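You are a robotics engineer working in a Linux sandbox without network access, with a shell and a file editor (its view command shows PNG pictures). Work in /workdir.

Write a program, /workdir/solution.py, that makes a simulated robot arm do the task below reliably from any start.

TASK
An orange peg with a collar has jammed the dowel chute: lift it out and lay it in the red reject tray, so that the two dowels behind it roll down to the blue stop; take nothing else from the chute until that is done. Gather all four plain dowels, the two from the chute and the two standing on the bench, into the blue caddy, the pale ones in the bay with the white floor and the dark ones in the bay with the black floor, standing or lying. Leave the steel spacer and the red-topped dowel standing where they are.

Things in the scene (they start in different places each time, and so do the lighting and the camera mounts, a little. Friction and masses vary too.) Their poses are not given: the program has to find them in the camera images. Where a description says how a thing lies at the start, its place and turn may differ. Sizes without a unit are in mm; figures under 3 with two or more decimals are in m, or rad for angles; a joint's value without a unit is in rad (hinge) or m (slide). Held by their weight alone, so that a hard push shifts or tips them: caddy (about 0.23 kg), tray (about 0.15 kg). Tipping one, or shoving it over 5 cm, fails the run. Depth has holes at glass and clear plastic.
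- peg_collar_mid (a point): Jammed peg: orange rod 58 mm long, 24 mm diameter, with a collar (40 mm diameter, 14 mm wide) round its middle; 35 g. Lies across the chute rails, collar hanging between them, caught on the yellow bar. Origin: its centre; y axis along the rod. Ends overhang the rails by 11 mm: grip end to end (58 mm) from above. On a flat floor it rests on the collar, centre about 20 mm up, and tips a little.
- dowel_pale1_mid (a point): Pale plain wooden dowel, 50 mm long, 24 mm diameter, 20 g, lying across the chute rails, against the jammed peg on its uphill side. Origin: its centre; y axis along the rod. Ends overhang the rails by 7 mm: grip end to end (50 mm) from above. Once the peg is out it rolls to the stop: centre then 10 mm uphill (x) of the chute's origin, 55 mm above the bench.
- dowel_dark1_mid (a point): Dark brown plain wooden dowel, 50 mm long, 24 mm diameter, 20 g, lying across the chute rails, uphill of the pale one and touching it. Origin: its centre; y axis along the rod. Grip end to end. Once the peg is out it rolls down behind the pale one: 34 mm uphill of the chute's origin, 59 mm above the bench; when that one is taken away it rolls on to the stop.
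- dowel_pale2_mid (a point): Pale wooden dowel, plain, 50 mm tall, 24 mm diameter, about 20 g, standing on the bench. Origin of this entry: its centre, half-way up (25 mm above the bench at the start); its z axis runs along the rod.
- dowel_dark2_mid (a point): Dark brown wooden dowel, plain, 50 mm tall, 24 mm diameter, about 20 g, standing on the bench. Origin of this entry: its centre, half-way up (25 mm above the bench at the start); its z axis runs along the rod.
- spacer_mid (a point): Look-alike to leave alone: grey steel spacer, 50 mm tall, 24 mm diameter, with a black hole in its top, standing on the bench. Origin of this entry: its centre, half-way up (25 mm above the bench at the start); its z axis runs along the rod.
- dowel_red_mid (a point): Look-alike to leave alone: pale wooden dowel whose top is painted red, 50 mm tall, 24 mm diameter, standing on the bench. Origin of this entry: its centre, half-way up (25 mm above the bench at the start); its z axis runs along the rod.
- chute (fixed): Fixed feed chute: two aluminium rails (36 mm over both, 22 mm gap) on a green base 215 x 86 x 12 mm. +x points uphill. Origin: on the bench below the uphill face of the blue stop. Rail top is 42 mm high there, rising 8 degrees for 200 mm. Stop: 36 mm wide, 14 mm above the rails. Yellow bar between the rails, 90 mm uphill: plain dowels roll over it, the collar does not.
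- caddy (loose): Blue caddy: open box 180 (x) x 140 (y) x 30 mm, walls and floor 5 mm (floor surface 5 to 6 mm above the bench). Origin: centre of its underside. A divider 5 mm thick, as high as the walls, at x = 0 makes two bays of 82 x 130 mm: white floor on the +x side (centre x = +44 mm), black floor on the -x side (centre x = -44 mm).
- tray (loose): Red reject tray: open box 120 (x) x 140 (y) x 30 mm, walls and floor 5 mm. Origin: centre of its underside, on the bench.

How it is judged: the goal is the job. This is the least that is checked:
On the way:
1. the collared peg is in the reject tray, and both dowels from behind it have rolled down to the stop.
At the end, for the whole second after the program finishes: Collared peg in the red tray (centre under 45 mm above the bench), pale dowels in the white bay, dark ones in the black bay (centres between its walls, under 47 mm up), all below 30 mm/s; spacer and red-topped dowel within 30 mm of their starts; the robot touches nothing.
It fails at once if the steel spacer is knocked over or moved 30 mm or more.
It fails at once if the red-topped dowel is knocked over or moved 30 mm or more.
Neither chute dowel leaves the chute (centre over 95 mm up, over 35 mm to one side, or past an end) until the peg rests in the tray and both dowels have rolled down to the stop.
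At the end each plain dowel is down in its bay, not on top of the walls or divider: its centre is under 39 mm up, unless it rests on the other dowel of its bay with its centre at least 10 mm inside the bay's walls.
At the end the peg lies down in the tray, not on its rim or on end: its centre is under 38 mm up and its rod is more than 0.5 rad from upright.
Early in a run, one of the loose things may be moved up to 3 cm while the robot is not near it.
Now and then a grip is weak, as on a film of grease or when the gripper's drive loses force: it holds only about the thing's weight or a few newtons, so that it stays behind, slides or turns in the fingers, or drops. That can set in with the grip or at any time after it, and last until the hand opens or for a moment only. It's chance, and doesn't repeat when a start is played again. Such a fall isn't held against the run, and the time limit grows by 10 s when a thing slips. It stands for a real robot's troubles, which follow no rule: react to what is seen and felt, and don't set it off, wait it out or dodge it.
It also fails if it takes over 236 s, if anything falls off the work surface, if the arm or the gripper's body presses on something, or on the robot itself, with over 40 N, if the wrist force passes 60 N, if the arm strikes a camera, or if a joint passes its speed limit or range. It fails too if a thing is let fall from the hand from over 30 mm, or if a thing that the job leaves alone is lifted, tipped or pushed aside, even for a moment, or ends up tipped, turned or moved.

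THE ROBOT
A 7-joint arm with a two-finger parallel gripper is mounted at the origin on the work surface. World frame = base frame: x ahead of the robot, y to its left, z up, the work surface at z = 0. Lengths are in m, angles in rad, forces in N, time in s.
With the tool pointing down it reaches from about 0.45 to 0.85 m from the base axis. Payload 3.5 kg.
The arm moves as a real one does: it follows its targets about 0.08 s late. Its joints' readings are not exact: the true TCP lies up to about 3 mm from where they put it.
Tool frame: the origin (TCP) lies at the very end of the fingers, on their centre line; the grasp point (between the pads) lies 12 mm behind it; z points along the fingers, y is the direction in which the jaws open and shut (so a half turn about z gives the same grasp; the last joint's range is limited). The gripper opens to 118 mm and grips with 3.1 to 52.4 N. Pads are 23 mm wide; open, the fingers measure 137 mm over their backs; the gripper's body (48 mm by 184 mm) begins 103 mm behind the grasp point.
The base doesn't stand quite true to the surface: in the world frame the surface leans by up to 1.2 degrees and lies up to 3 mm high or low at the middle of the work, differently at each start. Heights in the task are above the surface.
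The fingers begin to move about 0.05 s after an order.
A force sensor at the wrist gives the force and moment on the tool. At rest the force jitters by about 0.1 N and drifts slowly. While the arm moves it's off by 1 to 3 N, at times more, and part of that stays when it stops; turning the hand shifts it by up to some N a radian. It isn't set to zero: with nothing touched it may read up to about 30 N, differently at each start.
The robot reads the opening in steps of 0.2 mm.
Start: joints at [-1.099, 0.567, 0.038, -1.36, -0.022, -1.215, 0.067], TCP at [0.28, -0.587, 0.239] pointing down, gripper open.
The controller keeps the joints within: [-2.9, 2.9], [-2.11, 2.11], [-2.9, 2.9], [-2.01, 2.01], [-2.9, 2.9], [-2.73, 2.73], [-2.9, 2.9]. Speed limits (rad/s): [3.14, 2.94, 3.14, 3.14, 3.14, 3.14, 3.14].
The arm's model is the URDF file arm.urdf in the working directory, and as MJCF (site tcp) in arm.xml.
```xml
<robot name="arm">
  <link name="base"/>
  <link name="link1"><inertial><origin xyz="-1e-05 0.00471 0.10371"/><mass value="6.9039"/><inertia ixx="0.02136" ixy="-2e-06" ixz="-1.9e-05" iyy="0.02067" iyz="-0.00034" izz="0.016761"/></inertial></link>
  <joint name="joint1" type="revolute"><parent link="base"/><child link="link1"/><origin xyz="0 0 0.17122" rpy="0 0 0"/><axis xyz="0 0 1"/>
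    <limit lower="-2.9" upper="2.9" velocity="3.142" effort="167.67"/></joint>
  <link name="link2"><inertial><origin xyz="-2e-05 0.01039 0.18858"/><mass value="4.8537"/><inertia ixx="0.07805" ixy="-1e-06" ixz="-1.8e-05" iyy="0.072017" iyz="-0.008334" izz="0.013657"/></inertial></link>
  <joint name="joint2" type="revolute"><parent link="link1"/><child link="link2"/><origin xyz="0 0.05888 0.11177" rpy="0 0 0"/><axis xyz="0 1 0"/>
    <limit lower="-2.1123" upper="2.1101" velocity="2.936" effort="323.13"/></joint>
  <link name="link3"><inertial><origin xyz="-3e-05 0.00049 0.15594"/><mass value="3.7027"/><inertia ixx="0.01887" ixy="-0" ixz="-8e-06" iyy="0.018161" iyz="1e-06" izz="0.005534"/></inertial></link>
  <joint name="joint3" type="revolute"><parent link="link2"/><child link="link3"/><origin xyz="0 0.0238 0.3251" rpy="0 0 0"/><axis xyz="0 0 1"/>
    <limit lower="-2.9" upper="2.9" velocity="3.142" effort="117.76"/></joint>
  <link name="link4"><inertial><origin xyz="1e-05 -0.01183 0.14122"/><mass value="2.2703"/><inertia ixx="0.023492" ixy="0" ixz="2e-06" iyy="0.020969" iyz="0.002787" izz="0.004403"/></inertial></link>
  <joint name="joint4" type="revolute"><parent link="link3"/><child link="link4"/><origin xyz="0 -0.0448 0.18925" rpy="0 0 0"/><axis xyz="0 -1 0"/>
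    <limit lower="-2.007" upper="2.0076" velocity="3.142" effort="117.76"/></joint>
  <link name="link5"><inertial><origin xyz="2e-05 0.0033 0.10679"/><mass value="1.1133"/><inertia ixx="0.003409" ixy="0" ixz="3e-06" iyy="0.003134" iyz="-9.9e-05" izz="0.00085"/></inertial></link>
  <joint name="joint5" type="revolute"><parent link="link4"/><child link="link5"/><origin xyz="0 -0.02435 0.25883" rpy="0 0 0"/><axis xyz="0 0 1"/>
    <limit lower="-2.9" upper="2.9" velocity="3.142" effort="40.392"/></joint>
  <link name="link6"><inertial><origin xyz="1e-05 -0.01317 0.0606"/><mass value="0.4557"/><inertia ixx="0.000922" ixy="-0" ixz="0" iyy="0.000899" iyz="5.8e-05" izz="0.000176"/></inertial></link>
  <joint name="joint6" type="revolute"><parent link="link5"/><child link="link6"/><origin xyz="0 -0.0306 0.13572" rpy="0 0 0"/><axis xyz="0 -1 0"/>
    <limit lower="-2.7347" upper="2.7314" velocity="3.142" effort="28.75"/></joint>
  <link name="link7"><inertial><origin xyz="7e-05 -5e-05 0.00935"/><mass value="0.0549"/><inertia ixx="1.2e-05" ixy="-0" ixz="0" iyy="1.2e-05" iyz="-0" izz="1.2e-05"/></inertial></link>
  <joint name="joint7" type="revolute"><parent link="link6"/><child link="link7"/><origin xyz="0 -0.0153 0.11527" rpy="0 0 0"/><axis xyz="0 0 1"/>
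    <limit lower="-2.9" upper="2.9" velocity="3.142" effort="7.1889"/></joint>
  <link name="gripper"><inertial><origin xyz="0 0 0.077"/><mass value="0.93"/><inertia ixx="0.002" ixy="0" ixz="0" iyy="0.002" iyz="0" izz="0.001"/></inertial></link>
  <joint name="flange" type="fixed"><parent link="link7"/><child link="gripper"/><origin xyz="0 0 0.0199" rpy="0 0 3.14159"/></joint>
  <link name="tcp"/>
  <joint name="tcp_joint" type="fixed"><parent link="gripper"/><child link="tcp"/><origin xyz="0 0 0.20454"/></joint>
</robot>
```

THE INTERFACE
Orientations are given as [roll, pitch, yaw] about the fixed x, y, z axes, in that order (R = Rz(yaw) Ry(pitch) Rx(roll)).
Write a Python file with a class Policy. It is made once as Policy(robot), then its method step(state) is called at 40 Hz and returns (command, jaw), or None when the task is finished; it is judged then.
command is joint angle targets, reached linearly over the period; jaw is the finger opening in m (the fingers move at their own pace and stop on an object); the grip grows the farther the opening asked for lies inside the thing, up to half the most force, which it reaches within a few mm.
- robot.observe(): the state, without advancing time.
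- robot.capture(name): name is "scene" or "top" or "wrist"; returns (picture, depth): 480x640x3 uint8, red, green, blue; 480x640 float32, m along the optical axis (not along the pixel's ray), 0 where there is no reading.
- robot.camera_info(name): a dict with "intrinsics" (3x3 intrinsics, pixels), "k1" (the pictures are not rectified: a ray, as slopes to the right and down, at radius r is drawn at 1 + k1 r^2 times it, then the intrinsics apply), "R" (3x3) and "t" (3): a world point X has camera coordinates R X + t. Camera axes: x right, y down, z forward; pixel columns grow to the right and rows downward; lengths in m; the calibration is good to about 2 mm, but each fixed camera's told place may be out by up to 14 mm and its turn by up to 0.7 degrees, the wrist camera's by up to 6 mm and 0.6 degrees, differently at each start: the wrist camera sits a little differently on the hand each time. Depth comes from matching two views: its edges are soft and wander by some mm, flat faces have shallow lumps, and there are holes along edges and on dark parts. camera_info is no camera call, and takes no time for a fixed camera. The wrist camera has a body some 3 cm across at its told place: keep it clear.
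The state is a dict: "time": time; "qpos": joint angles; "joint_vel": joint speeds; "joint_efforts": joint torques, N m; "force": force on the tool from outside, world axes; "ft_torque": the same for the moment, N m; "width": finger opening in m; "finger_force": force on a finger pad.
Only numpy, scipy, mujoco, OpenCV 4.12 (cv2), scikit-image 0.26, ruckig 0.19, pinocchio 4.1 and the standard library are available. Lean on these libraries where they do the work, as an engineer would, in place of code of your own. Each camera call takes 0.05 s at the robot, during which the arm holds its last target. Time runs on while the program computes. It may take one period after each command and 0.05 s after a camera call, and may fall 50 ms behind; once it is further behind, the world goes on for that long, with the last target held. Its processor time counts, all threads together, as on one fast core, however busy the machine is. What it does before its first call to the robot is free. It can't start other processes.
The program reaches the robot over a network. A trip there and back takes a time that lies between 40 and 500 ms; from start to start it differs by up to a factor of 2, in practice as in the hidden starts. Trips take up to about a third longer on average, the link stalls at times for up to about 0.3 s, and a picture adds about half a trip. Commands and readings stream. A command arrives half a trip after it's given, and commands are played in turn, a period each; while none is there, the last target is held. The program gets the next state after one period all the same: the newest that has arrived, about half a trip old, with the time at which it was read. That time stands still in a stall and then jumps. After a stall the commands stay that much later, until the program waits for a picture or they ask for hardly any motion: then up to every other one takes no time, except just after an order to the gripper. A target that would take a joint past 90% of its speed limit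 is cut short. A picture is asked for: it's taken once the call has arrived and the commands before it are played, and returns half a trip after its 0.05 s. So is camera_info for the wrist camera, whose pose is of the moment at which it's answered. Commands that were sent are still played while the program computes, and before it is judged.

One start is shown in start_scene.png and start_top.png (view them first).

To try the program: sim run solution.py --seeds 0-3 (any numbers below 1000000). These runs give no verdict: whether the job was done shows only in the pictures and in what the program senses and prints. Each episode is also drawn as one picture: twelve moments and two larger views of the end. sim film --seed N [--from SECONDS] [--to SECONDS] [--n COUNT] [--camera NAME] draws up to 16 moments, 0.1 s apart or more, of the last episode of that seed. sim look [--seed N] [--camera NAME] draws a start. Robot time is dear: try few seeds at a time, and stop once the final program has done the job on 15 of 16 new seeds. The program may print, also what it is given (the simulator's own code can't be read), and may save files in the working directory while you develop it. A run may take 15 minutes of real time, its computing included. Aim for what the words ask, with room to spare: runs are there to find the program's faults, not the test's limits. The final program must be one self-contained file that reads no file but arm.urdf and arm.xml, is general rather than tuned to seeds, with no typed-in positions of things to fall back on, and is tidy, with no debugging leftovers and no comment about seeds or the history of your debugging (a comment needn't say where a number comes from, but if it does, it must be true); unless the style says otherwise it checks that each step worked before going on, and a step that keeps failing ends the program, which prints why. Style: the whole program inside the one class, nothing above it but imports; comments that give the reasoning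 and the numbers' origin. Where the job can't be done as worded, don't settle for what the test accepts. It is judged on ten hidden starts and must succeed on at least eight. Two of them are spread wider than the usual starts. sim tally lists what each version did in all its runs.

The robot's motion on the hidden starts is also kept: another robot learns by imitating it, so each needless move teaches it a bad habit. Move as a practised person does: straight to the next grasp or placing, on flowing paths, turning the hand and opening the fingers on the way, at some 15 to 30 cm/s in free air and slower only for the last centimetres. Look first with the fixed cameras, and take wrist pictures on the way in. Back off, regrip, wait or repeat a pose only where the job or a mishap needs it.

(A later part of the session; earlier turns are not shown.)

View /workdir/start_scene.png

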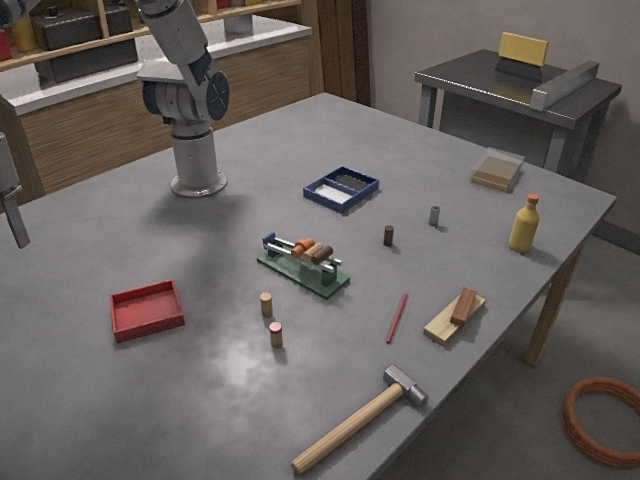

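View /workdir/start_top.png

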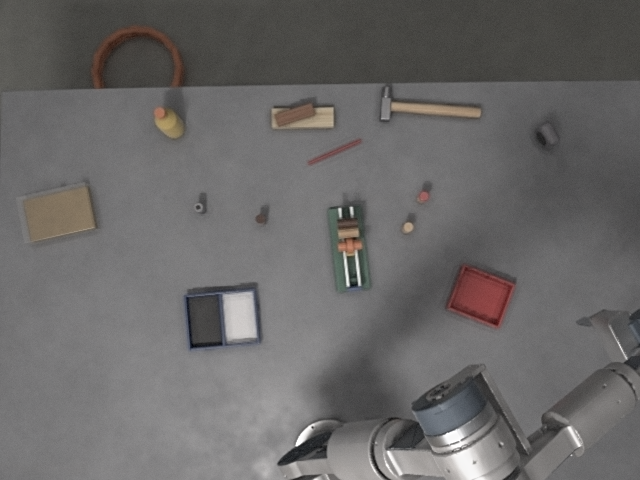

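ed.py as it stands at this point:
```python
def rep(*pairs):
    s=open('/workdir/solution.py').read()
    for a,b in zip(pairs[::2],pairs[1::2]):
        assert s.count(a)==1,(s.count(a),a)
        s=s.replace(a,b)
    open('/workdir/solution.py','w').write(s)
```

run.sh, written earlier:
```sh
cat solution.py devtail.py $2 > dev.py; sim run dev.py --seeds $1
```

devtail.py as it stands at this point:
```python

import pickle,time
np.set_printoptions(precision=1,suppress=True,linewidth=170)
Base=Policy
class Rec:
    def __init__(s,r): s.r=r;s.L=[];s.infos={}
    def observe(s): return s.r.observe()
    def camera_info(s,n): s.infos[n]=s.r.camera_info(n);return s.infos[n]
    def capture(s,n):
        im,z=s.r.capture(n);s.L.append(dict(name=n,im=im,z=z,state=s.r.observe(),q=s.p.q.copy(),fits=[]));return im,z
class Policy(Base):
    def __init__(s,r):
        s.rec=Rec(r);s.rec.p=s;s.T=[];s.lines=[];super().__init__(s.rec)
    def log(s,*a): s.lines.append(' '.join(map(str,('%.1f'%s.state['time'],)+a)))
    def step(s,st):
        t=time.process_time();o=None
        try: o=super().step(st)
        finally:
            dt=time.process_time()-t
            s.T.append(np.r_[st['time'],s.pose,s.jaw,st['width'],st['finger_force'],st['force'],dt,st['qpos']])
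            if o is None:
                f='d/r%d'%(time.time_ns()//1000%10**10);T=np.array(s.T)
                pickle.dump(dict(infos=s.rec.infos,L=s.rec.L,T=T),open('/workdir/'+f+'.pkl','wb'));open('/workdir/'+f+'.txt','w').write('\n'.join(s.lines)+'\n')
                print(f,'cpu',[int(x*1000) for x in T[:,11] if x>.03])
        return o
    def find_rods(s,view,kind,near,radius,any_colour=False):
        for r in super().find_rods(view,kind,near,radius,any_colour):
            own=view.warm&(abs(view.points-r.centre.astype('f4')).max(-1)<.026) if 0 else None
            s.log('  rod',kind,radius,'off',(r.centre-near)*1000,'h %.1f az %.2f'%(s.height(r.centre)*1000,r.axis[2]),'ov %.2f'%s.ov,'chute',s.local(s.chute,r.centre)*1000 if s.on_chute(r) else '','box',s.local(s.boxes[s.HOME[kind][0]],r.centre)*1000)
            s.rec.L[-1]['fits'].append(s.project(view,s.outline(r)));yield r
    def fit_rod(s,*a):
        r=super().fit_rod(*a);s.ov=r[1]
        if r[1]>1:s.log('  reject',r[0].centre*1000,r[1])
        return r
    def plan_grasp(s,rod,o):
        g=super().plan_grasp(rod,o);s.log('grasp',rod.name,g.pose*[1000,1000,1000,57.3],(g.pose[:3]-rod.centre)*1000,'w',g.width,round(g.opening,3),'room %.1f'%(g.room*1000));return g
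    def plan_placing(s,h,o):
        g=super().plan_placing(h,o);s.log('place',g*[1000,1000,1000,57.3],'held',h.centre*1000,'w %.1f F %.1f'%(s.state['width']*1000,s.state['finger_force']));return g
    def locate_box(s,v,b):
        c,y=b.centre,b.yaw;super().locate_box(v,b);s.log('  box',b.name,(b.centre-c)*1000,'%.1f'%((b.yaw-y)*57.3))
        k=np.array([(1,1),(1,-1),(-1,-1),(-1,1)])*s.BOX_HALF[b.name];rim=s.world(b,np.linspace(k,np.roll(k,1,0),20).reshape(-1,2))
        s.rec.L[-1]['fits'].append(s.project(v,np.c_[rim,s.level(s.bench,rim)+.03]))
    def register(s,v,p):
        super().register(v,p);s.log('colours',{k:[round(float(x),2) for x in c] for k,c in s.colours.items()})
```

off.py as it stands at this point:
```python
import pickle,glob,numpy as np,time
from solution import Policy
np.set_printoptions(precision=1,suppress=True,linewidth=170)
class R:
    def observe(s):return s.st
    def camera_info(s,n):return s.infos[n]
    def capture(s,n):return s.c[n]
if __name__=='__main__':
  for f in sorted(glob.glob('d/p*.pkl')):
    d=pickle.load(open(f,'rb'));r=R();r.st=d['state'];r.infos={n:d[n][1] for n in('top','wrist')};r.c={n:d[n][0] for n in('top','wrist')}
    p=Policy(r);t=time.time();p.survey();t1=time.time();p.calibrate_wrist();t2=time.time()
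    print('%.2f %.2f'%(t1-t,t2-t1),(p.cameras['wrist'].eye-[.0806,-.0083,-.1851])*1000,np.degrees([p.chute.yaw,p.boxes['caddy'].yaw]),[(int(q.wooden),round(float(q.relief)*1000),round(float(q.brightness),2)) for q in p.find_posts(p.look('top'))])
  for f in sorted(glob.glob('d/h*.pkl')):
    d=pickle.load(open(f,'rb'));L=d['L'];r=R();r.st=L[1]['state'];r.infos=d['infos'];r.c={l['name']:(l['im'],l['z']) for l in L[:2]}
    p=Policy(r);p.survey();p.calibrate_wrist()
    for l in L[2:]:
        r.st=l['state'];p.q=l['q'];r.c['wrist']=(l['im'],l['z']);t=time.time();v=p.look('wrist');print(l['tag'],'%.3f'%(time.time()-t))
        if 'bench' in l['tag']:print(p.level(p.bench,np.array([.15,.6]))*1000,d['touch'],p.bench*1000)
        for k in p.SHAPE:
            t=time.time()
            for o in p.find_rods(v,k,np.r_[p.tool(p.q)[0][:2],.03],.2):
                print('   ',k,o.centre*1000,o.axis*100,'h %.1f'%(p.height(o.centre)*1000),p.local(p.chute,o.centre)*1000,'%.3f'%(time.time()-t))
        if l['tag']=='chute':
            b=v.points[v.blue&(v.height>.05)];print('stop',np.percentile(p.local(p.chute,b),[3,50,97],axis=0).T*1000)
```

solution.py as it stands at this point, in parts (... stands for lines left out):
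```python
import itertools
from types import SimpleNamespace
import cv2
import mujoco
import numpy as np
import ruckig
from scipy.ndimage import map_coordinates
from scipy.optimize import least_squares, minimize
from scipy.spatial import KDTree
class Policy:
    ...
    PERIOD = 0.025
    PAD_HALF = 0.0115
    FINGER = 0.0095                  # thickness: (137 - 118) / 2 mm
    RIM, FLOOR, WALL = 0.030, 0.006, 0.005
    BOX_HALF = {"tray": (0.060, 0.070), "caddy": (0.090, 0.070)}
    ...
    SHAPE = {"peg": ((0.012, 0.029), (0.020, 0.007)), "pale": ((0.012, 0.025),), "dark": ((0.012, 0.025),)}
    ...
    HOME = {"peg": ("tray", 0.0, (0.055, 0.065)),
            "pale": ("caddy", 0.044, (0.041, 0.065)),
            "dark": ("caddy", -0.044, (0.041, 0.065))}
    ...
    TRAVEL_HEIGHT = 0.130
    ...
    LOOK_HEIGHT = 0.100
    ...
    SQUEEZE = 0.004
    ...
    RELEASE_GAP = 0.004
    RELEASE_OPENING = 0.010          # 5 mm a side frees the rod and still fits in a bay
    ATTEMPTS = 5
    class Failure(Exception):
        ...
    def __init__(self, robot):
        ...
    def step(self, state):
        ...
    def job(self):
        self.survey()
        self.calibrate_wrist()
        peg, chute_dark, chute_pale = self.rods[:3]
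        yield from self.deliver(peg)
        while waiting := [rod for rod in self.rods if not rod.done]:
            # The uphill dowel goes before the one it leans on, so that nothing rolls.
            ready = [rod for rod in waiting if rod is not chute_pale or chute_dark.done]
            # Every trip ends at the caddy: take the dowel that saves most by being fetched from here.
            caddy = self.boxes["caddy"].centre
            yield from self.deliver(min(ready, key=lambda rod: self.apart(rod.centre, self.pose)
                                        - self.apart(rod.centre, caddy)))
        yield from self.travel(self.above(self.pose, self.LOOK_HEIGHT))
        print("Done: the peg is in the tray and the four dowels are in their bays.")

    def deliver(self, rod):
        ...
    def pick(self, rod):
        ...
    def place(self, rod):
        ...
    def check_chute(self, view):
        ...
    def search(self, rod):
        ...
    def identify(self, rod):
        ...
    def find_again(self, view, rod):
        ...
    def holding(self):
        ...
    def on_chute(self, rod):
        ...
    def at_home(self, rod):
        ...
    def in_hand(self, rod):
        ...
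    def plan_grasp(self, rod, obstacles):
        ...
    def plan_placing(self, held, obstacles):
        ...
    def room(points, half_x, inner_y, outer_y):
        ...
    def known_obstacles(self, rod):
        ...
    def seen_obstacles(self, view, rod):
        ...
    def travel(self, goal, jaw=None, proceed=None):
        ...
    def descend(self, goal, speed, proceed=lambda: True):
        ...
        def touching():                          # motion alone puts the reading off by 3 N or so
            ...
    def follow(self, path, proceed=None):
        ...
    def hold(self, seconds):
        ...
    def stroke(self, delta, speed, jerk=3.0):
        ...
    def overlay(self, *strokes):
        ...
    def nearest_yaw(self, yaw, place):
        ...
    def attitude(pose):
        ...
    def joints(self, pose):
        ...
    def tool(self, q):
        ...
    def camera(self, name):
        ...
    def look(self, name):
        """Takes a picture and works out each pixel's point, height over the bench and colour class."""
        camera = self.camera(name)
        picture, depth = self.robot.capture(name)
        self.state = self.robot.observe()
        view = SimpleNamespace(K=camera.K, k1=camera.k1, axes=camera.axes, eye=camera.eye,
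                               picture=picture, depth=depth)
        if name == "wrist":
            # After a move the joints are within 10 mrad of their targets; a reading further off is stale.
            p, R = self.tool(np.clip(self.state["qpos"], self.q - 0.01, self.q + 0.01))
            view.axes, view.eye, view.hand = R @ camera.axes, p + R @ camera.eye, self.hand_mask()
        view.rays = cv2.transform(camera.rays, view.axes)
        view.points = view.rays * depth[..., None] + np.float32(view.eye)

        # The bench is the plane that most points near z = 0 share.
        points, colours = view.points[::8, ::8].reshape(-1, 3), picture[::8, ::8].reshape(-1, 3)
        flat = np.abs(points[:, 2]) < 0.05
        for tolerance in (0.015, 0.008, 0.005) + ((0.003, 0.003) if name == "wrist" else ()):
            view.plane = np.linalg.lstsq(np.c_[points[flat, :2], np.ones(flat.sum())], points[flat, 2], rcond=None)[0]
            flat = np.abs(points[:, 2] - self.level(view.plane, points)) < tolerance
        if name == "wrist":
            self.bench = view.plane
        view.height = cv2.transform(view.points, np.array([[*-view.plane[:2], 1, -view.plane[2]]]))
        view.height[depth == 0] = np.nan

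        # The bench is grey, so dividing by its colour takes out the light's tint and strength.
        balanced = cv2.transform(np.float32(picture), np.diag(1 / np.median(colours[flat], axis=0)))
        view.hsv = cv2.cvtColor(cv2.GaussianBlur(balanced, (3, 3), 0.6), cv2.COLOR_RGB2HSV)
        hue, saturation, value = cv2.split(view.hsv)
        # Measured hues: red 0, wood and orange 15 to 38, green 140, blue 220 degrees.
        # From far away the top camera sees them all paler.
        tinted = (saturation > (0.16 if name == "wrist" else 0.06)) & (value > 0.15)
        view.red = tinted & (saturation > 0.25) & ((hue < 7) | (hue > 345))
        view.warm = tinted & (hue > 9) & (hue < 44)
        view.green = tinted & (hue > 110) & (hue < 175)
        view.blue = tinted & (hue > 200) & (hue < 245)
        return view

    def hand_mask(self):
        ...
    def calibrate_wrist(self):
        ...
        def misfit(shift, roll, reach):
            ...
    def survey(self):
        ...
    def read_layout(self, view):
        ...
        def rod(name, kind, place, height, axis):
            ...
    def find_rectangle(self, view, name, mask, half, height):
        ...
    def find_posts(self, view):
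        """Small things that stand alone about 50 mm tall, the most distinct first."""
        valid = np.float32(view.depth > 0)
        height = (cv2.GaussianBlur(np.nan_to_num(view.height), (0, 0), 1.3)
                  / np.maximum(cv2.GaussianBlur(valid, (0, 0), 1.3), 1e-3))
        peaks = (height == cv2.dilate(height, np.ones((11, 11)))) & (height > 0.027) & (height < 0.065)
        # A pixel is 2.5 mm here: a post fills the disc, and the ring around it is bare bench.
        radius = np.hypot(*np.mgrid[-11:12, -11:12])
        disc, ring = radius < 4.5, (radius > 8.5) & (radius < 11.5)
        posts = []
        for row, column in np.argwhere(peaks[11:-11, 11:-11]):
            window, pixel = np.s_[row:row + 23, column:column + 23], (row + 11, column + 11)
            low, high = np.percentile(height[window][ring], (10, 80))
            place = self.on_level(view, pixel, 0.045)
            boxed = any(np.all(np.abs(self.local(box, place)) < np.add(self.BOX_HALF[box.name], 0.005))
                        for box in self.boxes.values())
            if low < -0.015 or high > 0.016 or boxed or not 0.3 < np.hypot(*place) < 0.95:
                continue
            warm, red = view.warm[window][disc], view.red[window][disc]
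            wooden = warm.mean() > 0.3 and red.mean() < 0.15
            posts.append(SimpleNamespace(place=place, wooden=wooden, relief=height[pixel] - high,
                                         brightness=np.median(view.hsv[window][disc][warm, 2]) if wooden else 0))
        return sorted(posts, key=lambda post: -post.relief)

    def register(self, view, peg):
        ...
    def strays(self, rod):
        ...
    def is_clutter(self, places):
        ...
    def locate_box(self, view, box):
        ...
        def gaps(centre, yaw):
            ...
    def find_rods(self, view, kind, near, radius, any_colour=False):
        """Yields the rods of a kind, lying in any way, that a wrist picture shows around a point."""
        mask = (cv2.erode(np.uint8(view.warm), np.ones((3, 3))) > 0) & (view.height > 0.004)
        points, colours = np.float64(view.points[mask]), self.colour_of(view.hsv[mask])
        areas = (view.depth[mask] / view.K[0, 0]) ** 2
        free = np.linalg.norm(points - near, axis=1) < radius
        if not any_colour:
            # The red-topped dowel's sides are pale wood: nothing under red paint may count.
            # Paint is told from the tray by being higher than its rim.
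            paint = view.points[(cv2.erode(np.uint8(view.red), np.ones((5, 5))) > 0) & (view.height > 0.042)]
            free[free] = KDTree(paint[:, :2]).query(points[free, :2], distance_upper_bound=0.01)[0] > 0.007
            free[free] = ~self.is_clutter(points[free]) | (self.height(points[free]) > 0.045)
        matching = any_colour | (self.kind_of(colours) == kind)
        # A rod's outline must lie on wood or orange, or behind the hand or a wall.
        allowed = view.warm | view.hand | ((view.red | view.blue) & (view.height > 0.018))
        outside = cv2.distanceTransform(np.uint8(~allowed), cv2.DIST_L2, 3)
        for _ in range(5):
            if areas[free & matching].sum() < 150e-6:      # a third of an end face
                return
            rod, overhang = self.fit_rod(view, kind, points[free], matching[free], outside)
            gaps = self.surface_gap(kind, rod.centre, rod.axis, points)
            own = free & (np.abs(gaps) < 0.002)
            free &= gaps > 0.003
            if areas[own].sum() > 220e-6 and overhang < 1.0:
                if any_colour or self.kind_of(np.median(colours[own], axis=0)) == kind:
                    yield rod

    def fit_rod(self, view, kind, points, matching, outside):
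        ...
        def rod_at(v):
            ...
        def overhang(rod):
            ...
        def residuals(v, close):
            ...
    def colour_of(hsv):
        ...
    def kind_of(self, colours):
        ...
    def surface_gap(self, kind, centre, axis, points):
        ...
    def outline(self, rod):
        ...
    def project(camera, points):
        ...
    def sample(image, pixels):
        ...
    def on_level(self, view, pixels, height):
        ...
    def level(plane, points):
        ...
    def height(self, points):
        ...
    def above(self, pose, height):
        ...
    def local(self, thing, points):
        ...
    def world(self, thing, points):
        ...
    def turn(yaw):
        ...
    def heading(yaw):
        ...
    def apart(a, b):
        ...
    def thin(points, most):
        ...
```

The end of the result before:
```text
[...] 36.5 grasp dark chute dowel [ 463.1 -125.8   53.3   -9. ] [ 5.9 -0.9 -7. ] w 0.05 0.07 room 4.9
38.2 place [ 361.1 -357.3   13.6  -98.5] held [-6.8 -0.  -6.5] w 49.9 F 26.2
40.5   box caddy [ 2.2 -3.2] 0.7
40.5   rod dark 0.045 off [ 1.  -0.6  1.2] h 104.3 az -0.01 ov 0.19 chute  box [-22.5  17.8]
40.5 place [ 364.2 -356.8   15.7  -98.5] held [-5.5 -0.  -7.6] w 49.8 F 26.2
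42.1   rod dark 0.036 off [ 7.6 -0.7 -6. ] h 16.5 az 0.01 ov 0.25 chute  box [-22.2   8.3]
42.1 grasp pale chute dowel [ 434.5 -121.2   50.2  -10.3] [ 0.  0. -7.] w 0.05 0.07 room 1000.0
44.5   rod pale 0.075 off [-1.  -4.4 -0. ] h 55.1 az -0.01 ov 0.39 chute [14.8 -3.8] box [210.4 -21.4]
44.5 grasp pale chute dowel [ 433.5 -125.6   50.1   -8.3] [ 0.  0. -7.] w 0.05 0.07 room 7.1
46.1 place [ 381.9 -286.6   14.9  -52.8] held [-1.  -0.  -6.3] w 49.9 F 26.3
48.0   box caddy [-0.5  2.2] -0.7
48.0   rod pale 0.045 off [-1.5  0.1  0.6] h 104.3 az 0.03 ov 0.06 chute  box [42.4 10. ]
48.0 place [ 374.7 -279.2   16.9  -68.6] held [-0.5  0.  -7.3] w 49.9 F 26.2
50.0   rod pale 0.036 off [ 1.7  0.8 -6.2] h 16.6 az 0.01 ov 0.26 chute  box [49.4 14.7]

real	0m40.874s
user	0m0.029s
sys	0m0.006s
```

```bash
cd /workdir; cat > sh.py <<'E'
import sys,pickle,numpy as np,cv2
from off import R,Policy
o=[]
for a in sys.argv[1:]:
    f,*ix=a.split(':');d=pickle.load(open('d/'+f+'.pkl','rb'));L=d['L'];r=R();r.st=L[1]['state'];r.infos=d['infos'];r.c={l['name']:(l['im'],l['z']) for l in L[:2]}
    p=Policy(r);p.calibrate_wrist()
    for i in (map(int,ix[0].split(',')) if ix else range(len(L))):
        l=L[i];r.st=l['state'];p.q=l['q'];r.c[l['name']]=(l['im'],l['z']);v=p.look(l['name']);im=l['im'][...,::-1].copy()
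        for F in l['fits']:
            for q in F: cv2.circle(im,tuple(int(round(x)) for x in q),0,(0,255,0),-1)
        cv2.putText(im,'%d t=%.1f'%(i,l['state']['time']),(200,115),0,.6,(255,255,255))
        if ix and len(ix)==1:
            m=im.copy();m[v.warm]=(0,255,255);m[v.red]=(0,0,255)
            H=cv2.applyColorMap((np.clip(np.nan_to_num(v.height)/.08,0,1)*255).astype('u1'),cv2.COLORMAP_JET);H[v.depth==0]=0
            o+=[cv2.resize(x[100:340,160:480],(640,480),interpolation=0) for x in(im,m,H)]
        else:o.append(im)
n=3 if ix else 4
while len(o)%n:o.append(o[0]*0)
cv2.imwrite('a.png',np.vstack([np.hstack(o[i:i+n]) for i in range(0,len(o),n)]))
E
python3 sh.py r5352546056:5,6 r5375395478:5
```

View /workdir/a.png

View /workdir/pics/film_20_0.png

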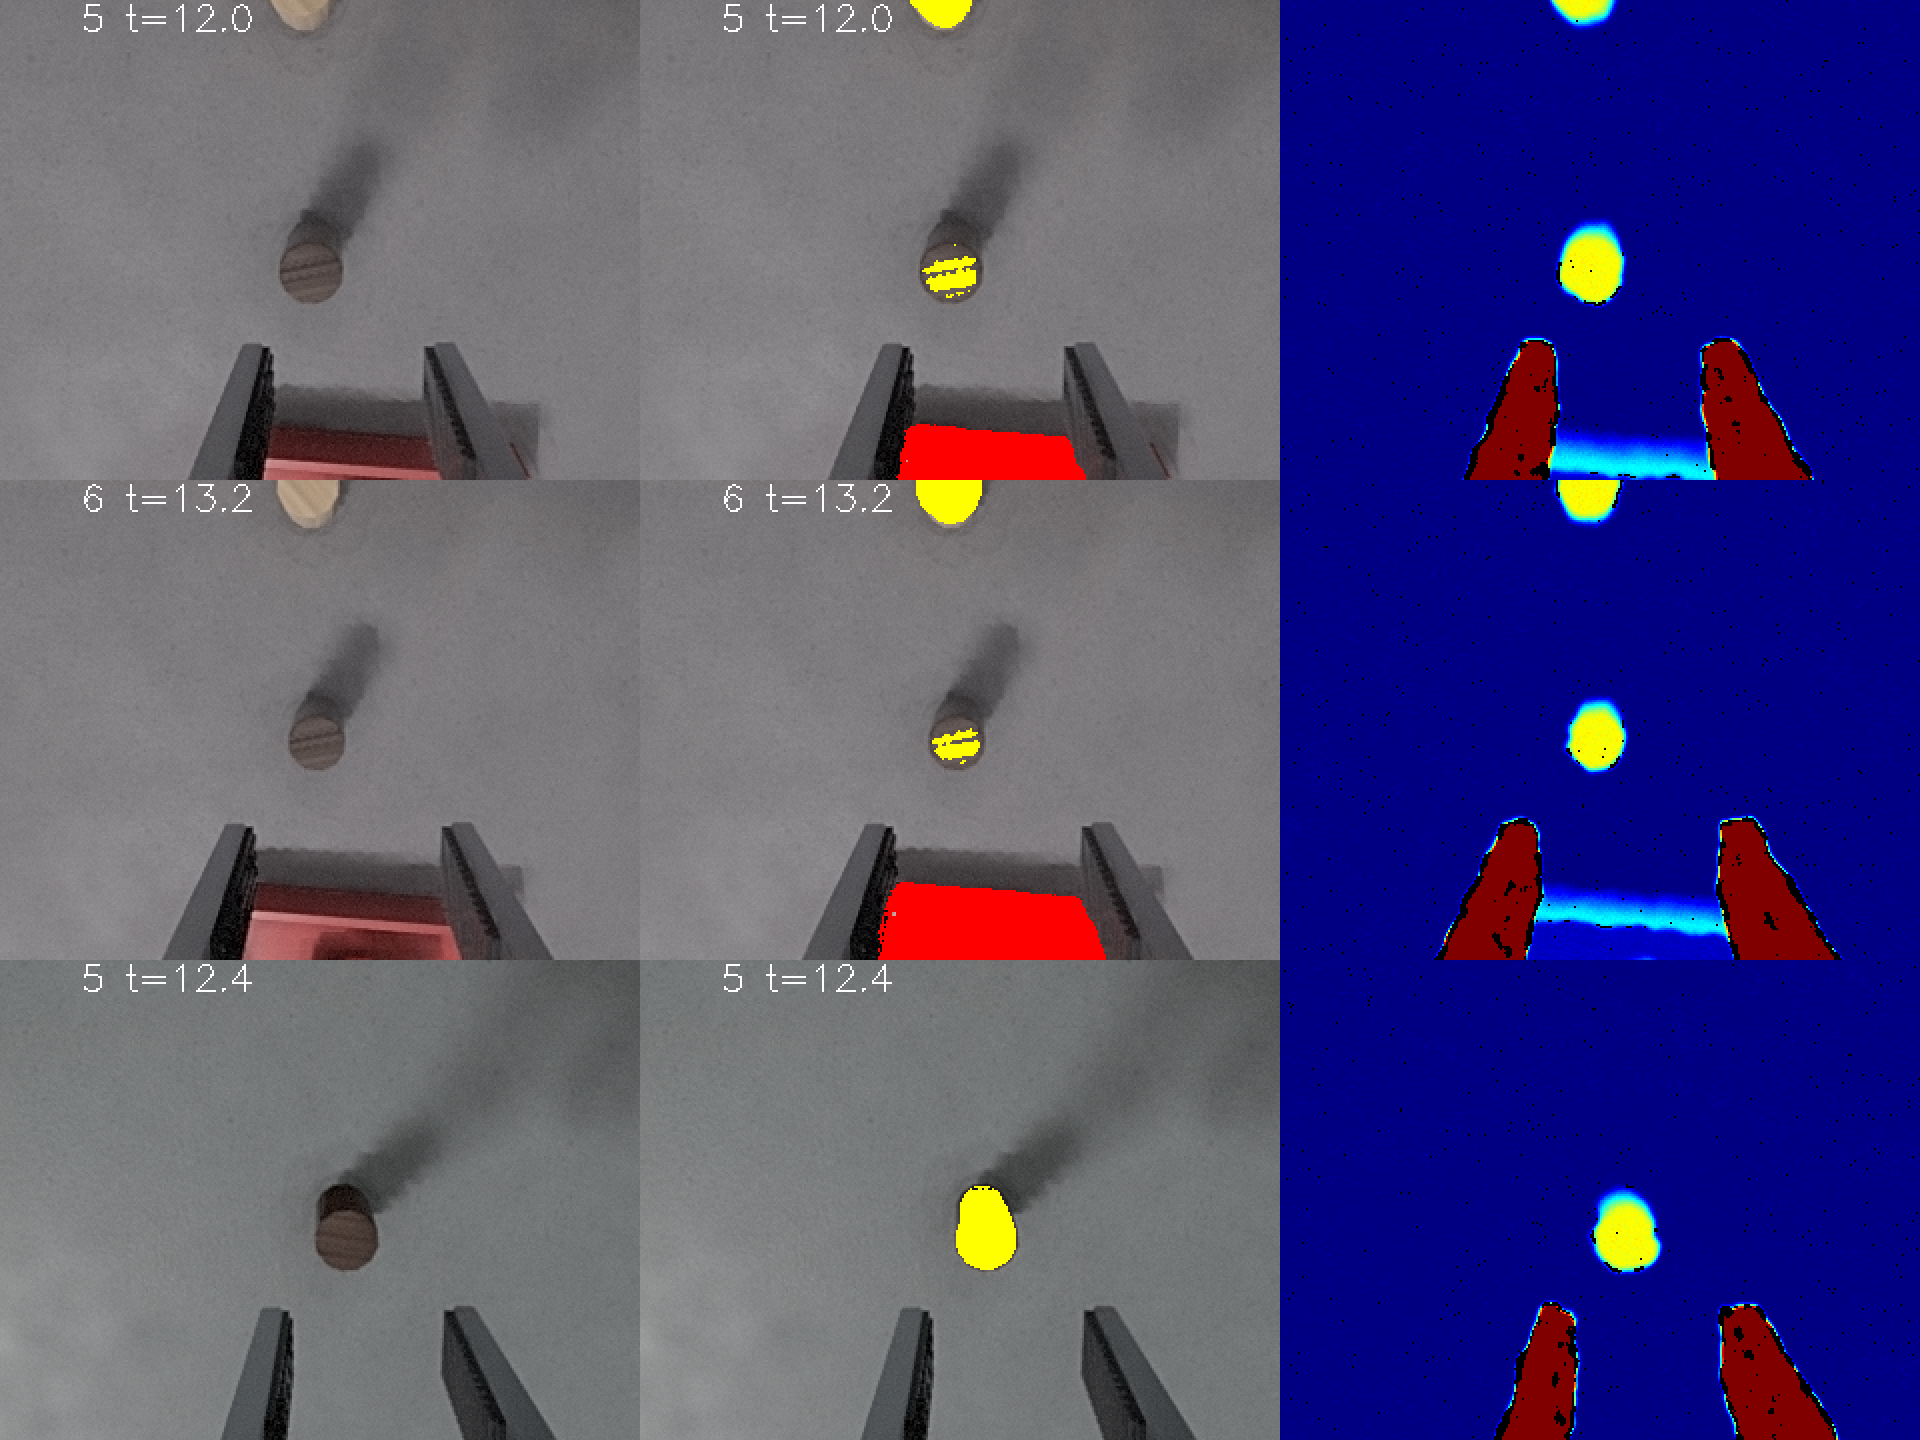

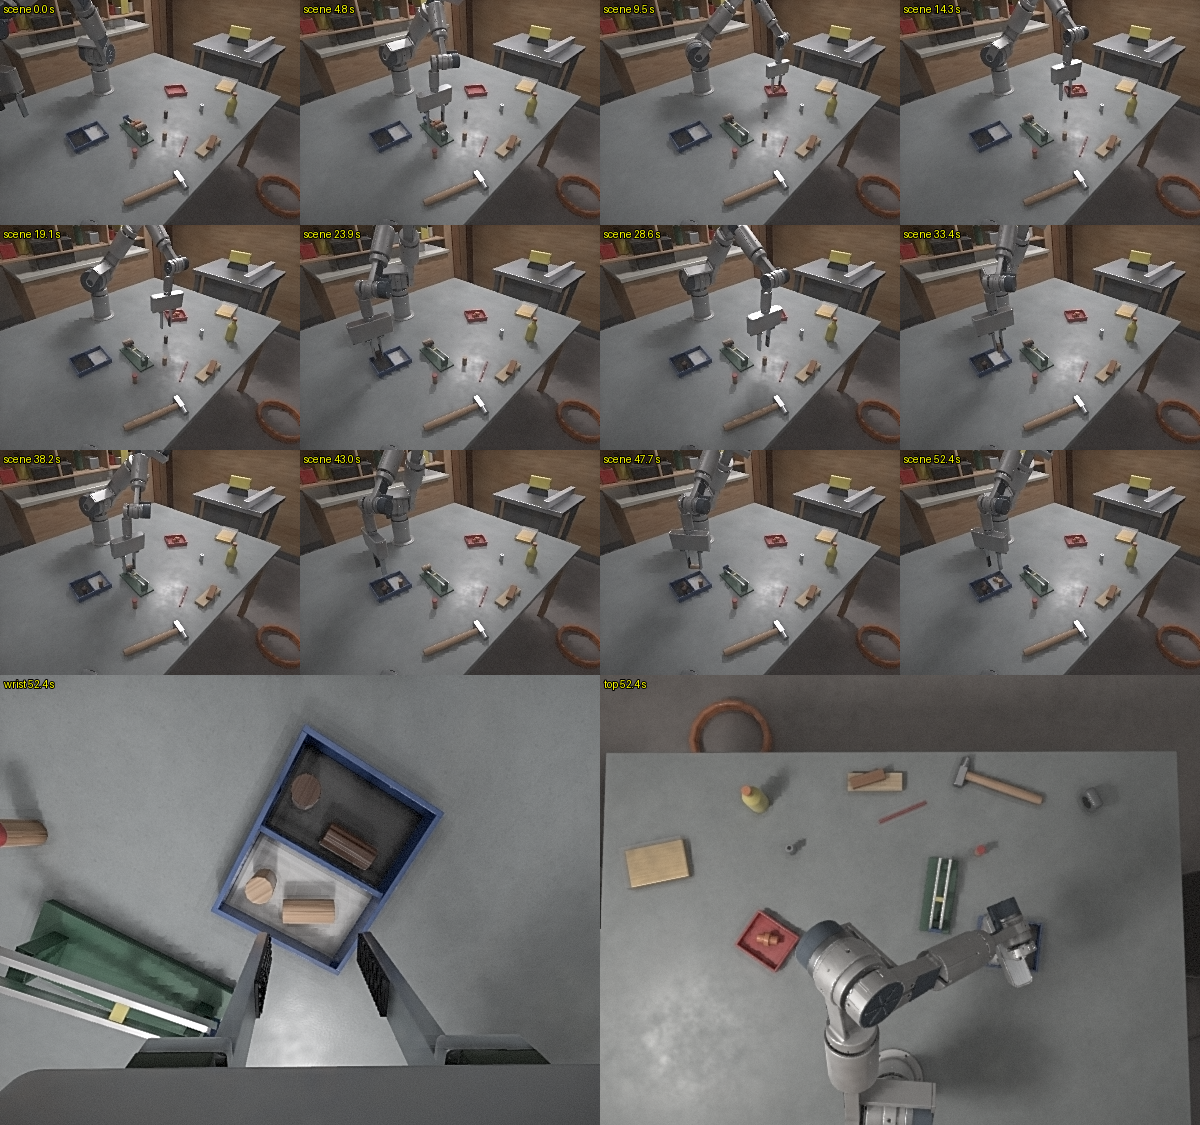

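```bash
cd /workdir; python3 - <<'E'
from ed import rep
rep('''        # From far away the top camera sees them all paler.
        tinted = (saturation > (0.16 if name == "wrist" else 0.06)) & (value > 0.15)
''','''        # Sheen takes dark wood's saturation down to about 0.1, so the threshold is lower still.
        tinted = (saturation > 0.06) & (value > 0.15)
''',
'view.blue = tinted & (hue > 200)','view.blue = tinted & (saturation > (0.2 if name == "wrist" else 0)) & (hue > 200)',
'''        mask = (cv2.erode(np.uint8(view.warm), np.ones((3, 3))) > 0) & (view.height > 0.004)''',
'''        mask = (cv2.erode(np.uint8(view.warm), np.ones((5, 5))) > 0) & (view.height > self.FLOOR + 0.004)''',
'''        # A rod's outline must lie on wood or orange, or behind the hand or a wall.
        allowed = view.warm | view.hand | ((view.red | view.blue) & (view.height > 0.018))
''','''        # A rod's outline must lie on wood or orange, in deep shade, or behind the hand or a wall.
        hidden = (view.red | view.blue | (view.hsv[..., 2] < 0.5)) & (view.height > 0.018)
        allowed = view.warm | view.hand | hidden
''','overhang < 1.0','overhang < 1.5',
'''            warm, red = view.warm[window][disc], view.red[window][disc]
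            wooden = warm.mean() > 0.3 and red.mean() < 0.15
            posts.append(SimpleNamespace(place=place, wooden=wooden, relief=height[pixel] - high,
                                         brightness=np.median(view.hsv[window][disc][warm, 2]) if wooden else 0))
''','''            hue, saturation, value = view.hsv[window][disc].T
            warmth = np.median(saturation * np.cos(np.radians(hue - 25)))    # about zero for steel
            # Brightness is taken against the bench next to it, which lies in the same light.
            posts.append(SimpleNamespace(place=place, relief=height[pixel] - high, warmth=warmth,
                                         wooden=warmth > 0.03 and view.red[window][disc].mean() < 0.15,
                                         brightness=np.median(value) / np.median(view.hsv[window][ring, 2])))
''',
'''        peg, chute_dark, chute_pale = self.rods[:3]
        yield from self.deliver(peg)
''','''        yield from self.deliver(self.rods[0])
        for _ in range(self.ATTEMPTS):
            yield from self.gather()
            if self.inspect():
                print("Done: the peg is in the tray and the four dowels are in their bays.")
                return
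        raise self.Failure("the four dowels were not all seen at rest in their bays.")

    def gather(self):
        """Delivers the dowels that are not yet home and lifts the hand clear of the caddy."""
        chute_dark, chute_pale = self.rods[1:3]
''',
'''        print("Done: the peg is in the tray and the four dowels are in their bays.")

''','''
    def inspect(self):
        """Whether each bay shows two dowels at rest. One that was knocked out is listed to be fetched."""
        view, settled = self.look("wrist"), True
        middle = self.above(np.r_[self.boxes["caddy"].centre, 0, 0], self.RIM)[:3]
        for kind in ("pale", "dark"):
            pair = [rod for rod in self.rods if rod.kind == kind]
            for seen in itertools.islice(self.find_rods(view, kind, middle, 0.16), 2):
                rod = pair.pop(np.argmin([self.apart(rod.centre, seen.centre) for rod in pair]))
                # Pictures are at least 0.2 s apart, so under 5 mm between them is under 30 mm/s.
                settled &= self.at_home(seen) and self.apart(rod.centre, seen.centre) < 0.005
                rod.centre, rod.axis, rod.done = seen.centre, seen.axis, self.at_home(seen)
            # One that the hand hides now was seen in its bay when it was let go.
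        return settled

''')
rep('''"""Whether each bay shows two dowels at rest. One that was knocked out is listed to be fetched."""''',
'''"""Whether the dowels are at rest in their bays; one that was knocked out is listed to be fetched.

        A dowel that the hand hides now stands on the check made when it was let go.
        """''','''            # One that the hand hides now was seen in its bay when it was let go.
''','')
s=open('devtail.py').read()
s=s.replace("own=view.warm&(abs(view.points-r.centre.astype('f4')).max(-1)<.026) if 0 else None","s.rec.L[-1].setdefault('rods',[]).append((kind,radius,r.centre,r.axis))")
open('devtail.py','w').write(s)
E
sed -i 's/(int(q.wooden),/(int(q.wooden),round(float(q.warmth),2),/' off.py; python3 off.py | head -12; mkdir -p old; mv d/r*.txt old; sh run.sh 1-6; grep -h reject d/r*.txt
```

```text
0.06 0.05 [ 3.5 -1.7  1.3] [351.6  82.3] [(0, 0.38, 36, 1.22), (0, -0.0, 36, 0.82), (1, 0.18, 35, 0.65), (1, 0.21, 34, 1.46)]
0.05 0.05 [-0.1 -0.3  2.1] [  1.3 237.5] [(0, 0.35, 42, 1.06), (0, 0.02, 41, 0.95), (1, 0.2, 39, 1.21), (1, 0.18, 38, 0.68)]
0.06 0.05 [-1.  -0.2 -4.9] [352.2 242.3] [(0, 0.0, 39, 1.08), (0, 0.38, 38, 1.16), (1, 0.22, 38, 1.32), (1, 0.1, 35, 0.76)]
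0.05 0.05 [2.2 3.8 0.9] [  7.8 327.4] [(1, 0.07, 41, 0.68), (0, -0.02, 40, 1.16), (0, 0.35, 37, 1.33), (1, 0.2, 33, 1.61)]
0.05 0.05 [ 4.5 -1.7 -1. ] [353.4 200. ] [(0, 0.33, 42, 1.09), (0, -0.0, 36, 0.99), (1, 0.19, 36, 1.53), (1, 0.17, 35, 0.71)]
0.05 0.05 [ 0.3 -2.   4.1] [358.5 298.9] [(1, 0.12, 39, 0.71), (1, 0.19, 39, 1.28), (0, 0.33, 35, 1.12), (0, 0.0, 35, 1.02)]
0.06 0.05 [-4.  -2.  -2.9] [355.4 195.8] [(0, 0.36, 40, 1.17), (1, 0.2, 38, 1.38), (1, 0.13, 37, 0.75), (0, 0.0, 36, 1.05)]
0.05 0.05 [0.4 1.3 1.1] [356.1 116. ] [(0, 0.01, 41, 0.89), (0, 0.39, 40, 1.18), (1, 0.2, 39, 0.72), (1, 0.21, 36, 1.41)]
0.06 0.06 [1.6 1.2 0.9] [  3.8 313.6] [(0, 0.36, 41, 1.14), (0, -0.0, 40, 1.09), (1, 0.24, 38, 1.32), (1, 0.22, 37, 0.69)]
0.06 0.05 [-0.1 -2.9  1.3] [  4.6 150.2] [(1, 0.17, 41, 0.65), (0, 0.33, 40, 1.11), (0, -0.02, 40, 1.06), (1, 0.21, 35, 1.34)]
0.07 0.05 [ 3.3  3.5 -2.9] [353.7 122.5] [(1, 0.15, 42, 0.69), (0, 0.36, 40, 1.13), (0, -0.01, 38, 0.79), (1, 0.23, 35, 1.22)]
0.07 0.06 [ 4.6 -2.8 -2. ] [352.3 227. ] [(1, 0.21, 38, 1.44), (1, 0.18, 37, 0.75), (0, 0.35, 36, 1.02), (0, -0.01, 36, 0.92)]
seed 1: ran (24.12 s, 0.97 s of it while the program computed)
  peaks (forces smoothed over 0.04 s; joint_speed as a share of its limit): {'wrist_N': 1.57, 'joint_speed': 0.31}
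  printed:
    The dark bench dowel is not where it was expected.
    The dark bench dowel is not where it was expected.
    The dark bench dowel is not where it was expected.
    The dark bench dowel is not where it was expected.
    The dark bench dowel is not where it was expected.
    Stopped: after 5 attempts the dark bench dowel is not where it was expected.
    d/r5430798622 cpu [143, 65, 60, 66, 54, 126, 47, 127, 46, 126, 45, 137, 43, 133]
seed 2: ran (45.98 s, 0.83 s of it while the program computed)
  peaks (forces smoothed over 0.04 s; joint_speed as a share of its limit): {'wrist_N': 5.91, 'joint_speed': 0.39}
  printed:
    Done: the peg is in the tray and the four dowels are in their bays.
    d/r5448375329 cpu [143, 62, 58, 53, 59, 54, 45, 115, 46, 51, 52, 46, 51, 46, 69, 40, 116]
seed 3: ran (44.19 s, 0.78 s of it while the program computed)
  peaks (forces smoothed over 0.04 s; joint_speed as a share of its limit): {'wrist_N': 16.61, 'joint_speed': 0.37}
  printed:
    Done: the peg is in the tray and the four dowels are in their bays.
    d/r5442074836 cpu [149, 69, 66, 59, 114, 48, 55, 53, 78, 38, 44, 42, 42, 44, 73, 45, 122]
seed 4: ran (52.74 s, 1.47 s of it while the program computed)
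  peaks (forces smoothed over 0.04 s; joint_speed as a share of its limit): {'wrist_N': 48.93, 'joint_speed': 0.4}
  printed:
    The peg leaves no room for the fingers.
    Done: the peg is in the tray and the four dowels are in their bays.
    d/r5451944528 cpu [152, 82, 72, 60, 64, 77, 62, 57, 61, 58, 43, 153, 49, 49, 55, 54, 39, 73, 78, 47, 135, 148, 148]
seed 5: ran (56.13 s, 0.92 s of it while the program computed)
  peaks (forces smoothed over 0.04 s; joint_speed as a share of its limit): {'wrist_N': 4.04, 'joint_speed': 0.39}
  printed:
    Done: the peg is in the tray and the four dowels are in their bays.
    d/r5470279678 cpu [144, 70, 73, 46, 58, 47, 47, 56, 53, 47, 143, 62, 48, 61, 71, 41, 141, 147]
seed 6: ran (56.28 s, 1.04 s of it while the program computed)
  peaks (forces smoothed over 0.04 s; joint_speed as a share of its limit): {'wrist_N': 49.95, 'joint_speed': 0.38}
  printed:
    The pale chute dowel slipped from the fingers.
    The dark bench dowel was not seen to settle in its place.
    Done: the peg is in the tray and the four dowels are in their bays.
    d/r5483888597 cpu [134, 78, 63, 65, 67, 51, 48, 142, 52, 54, 51, 52, 54, 62, 50, 57, 74, 45, 111, 142]
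seed 1 drawn, picture: /workdir/pics/film_26_1.png
seed 2 drawn, picture: /workdir/pics/film_26_2.png
seed 3 drawn, picture: /workdir/pics/film_26_3.png
seed 4 drawn, picture: /workdir/pics/film_26_4.png
seed 5 drawn, picture: /workdir/pics/film_26_5.png
seed 6 drawn, picture: /workdir/pics/film_26_6.png
6 run
12.0   reject [531.1 277.5  25.7] 1.5480404
14.4   reject [528.9 277.1  25.4] 1.7311271
15.6   reject [527.8 274.9  26.1] 1.3392588
16.8   reject [527.8 276.7  25.4] 1.6430635
19.1   reject [528.9 276.4  25.6] 1.6278224
21.4   reject [528.7 276.8  25.4] 1.6404228
22.6   reject [527.3 275.5  26. ] 1.4640361
10.2   reject [ 429.9 -383.5   99.9] 1.1808685
```

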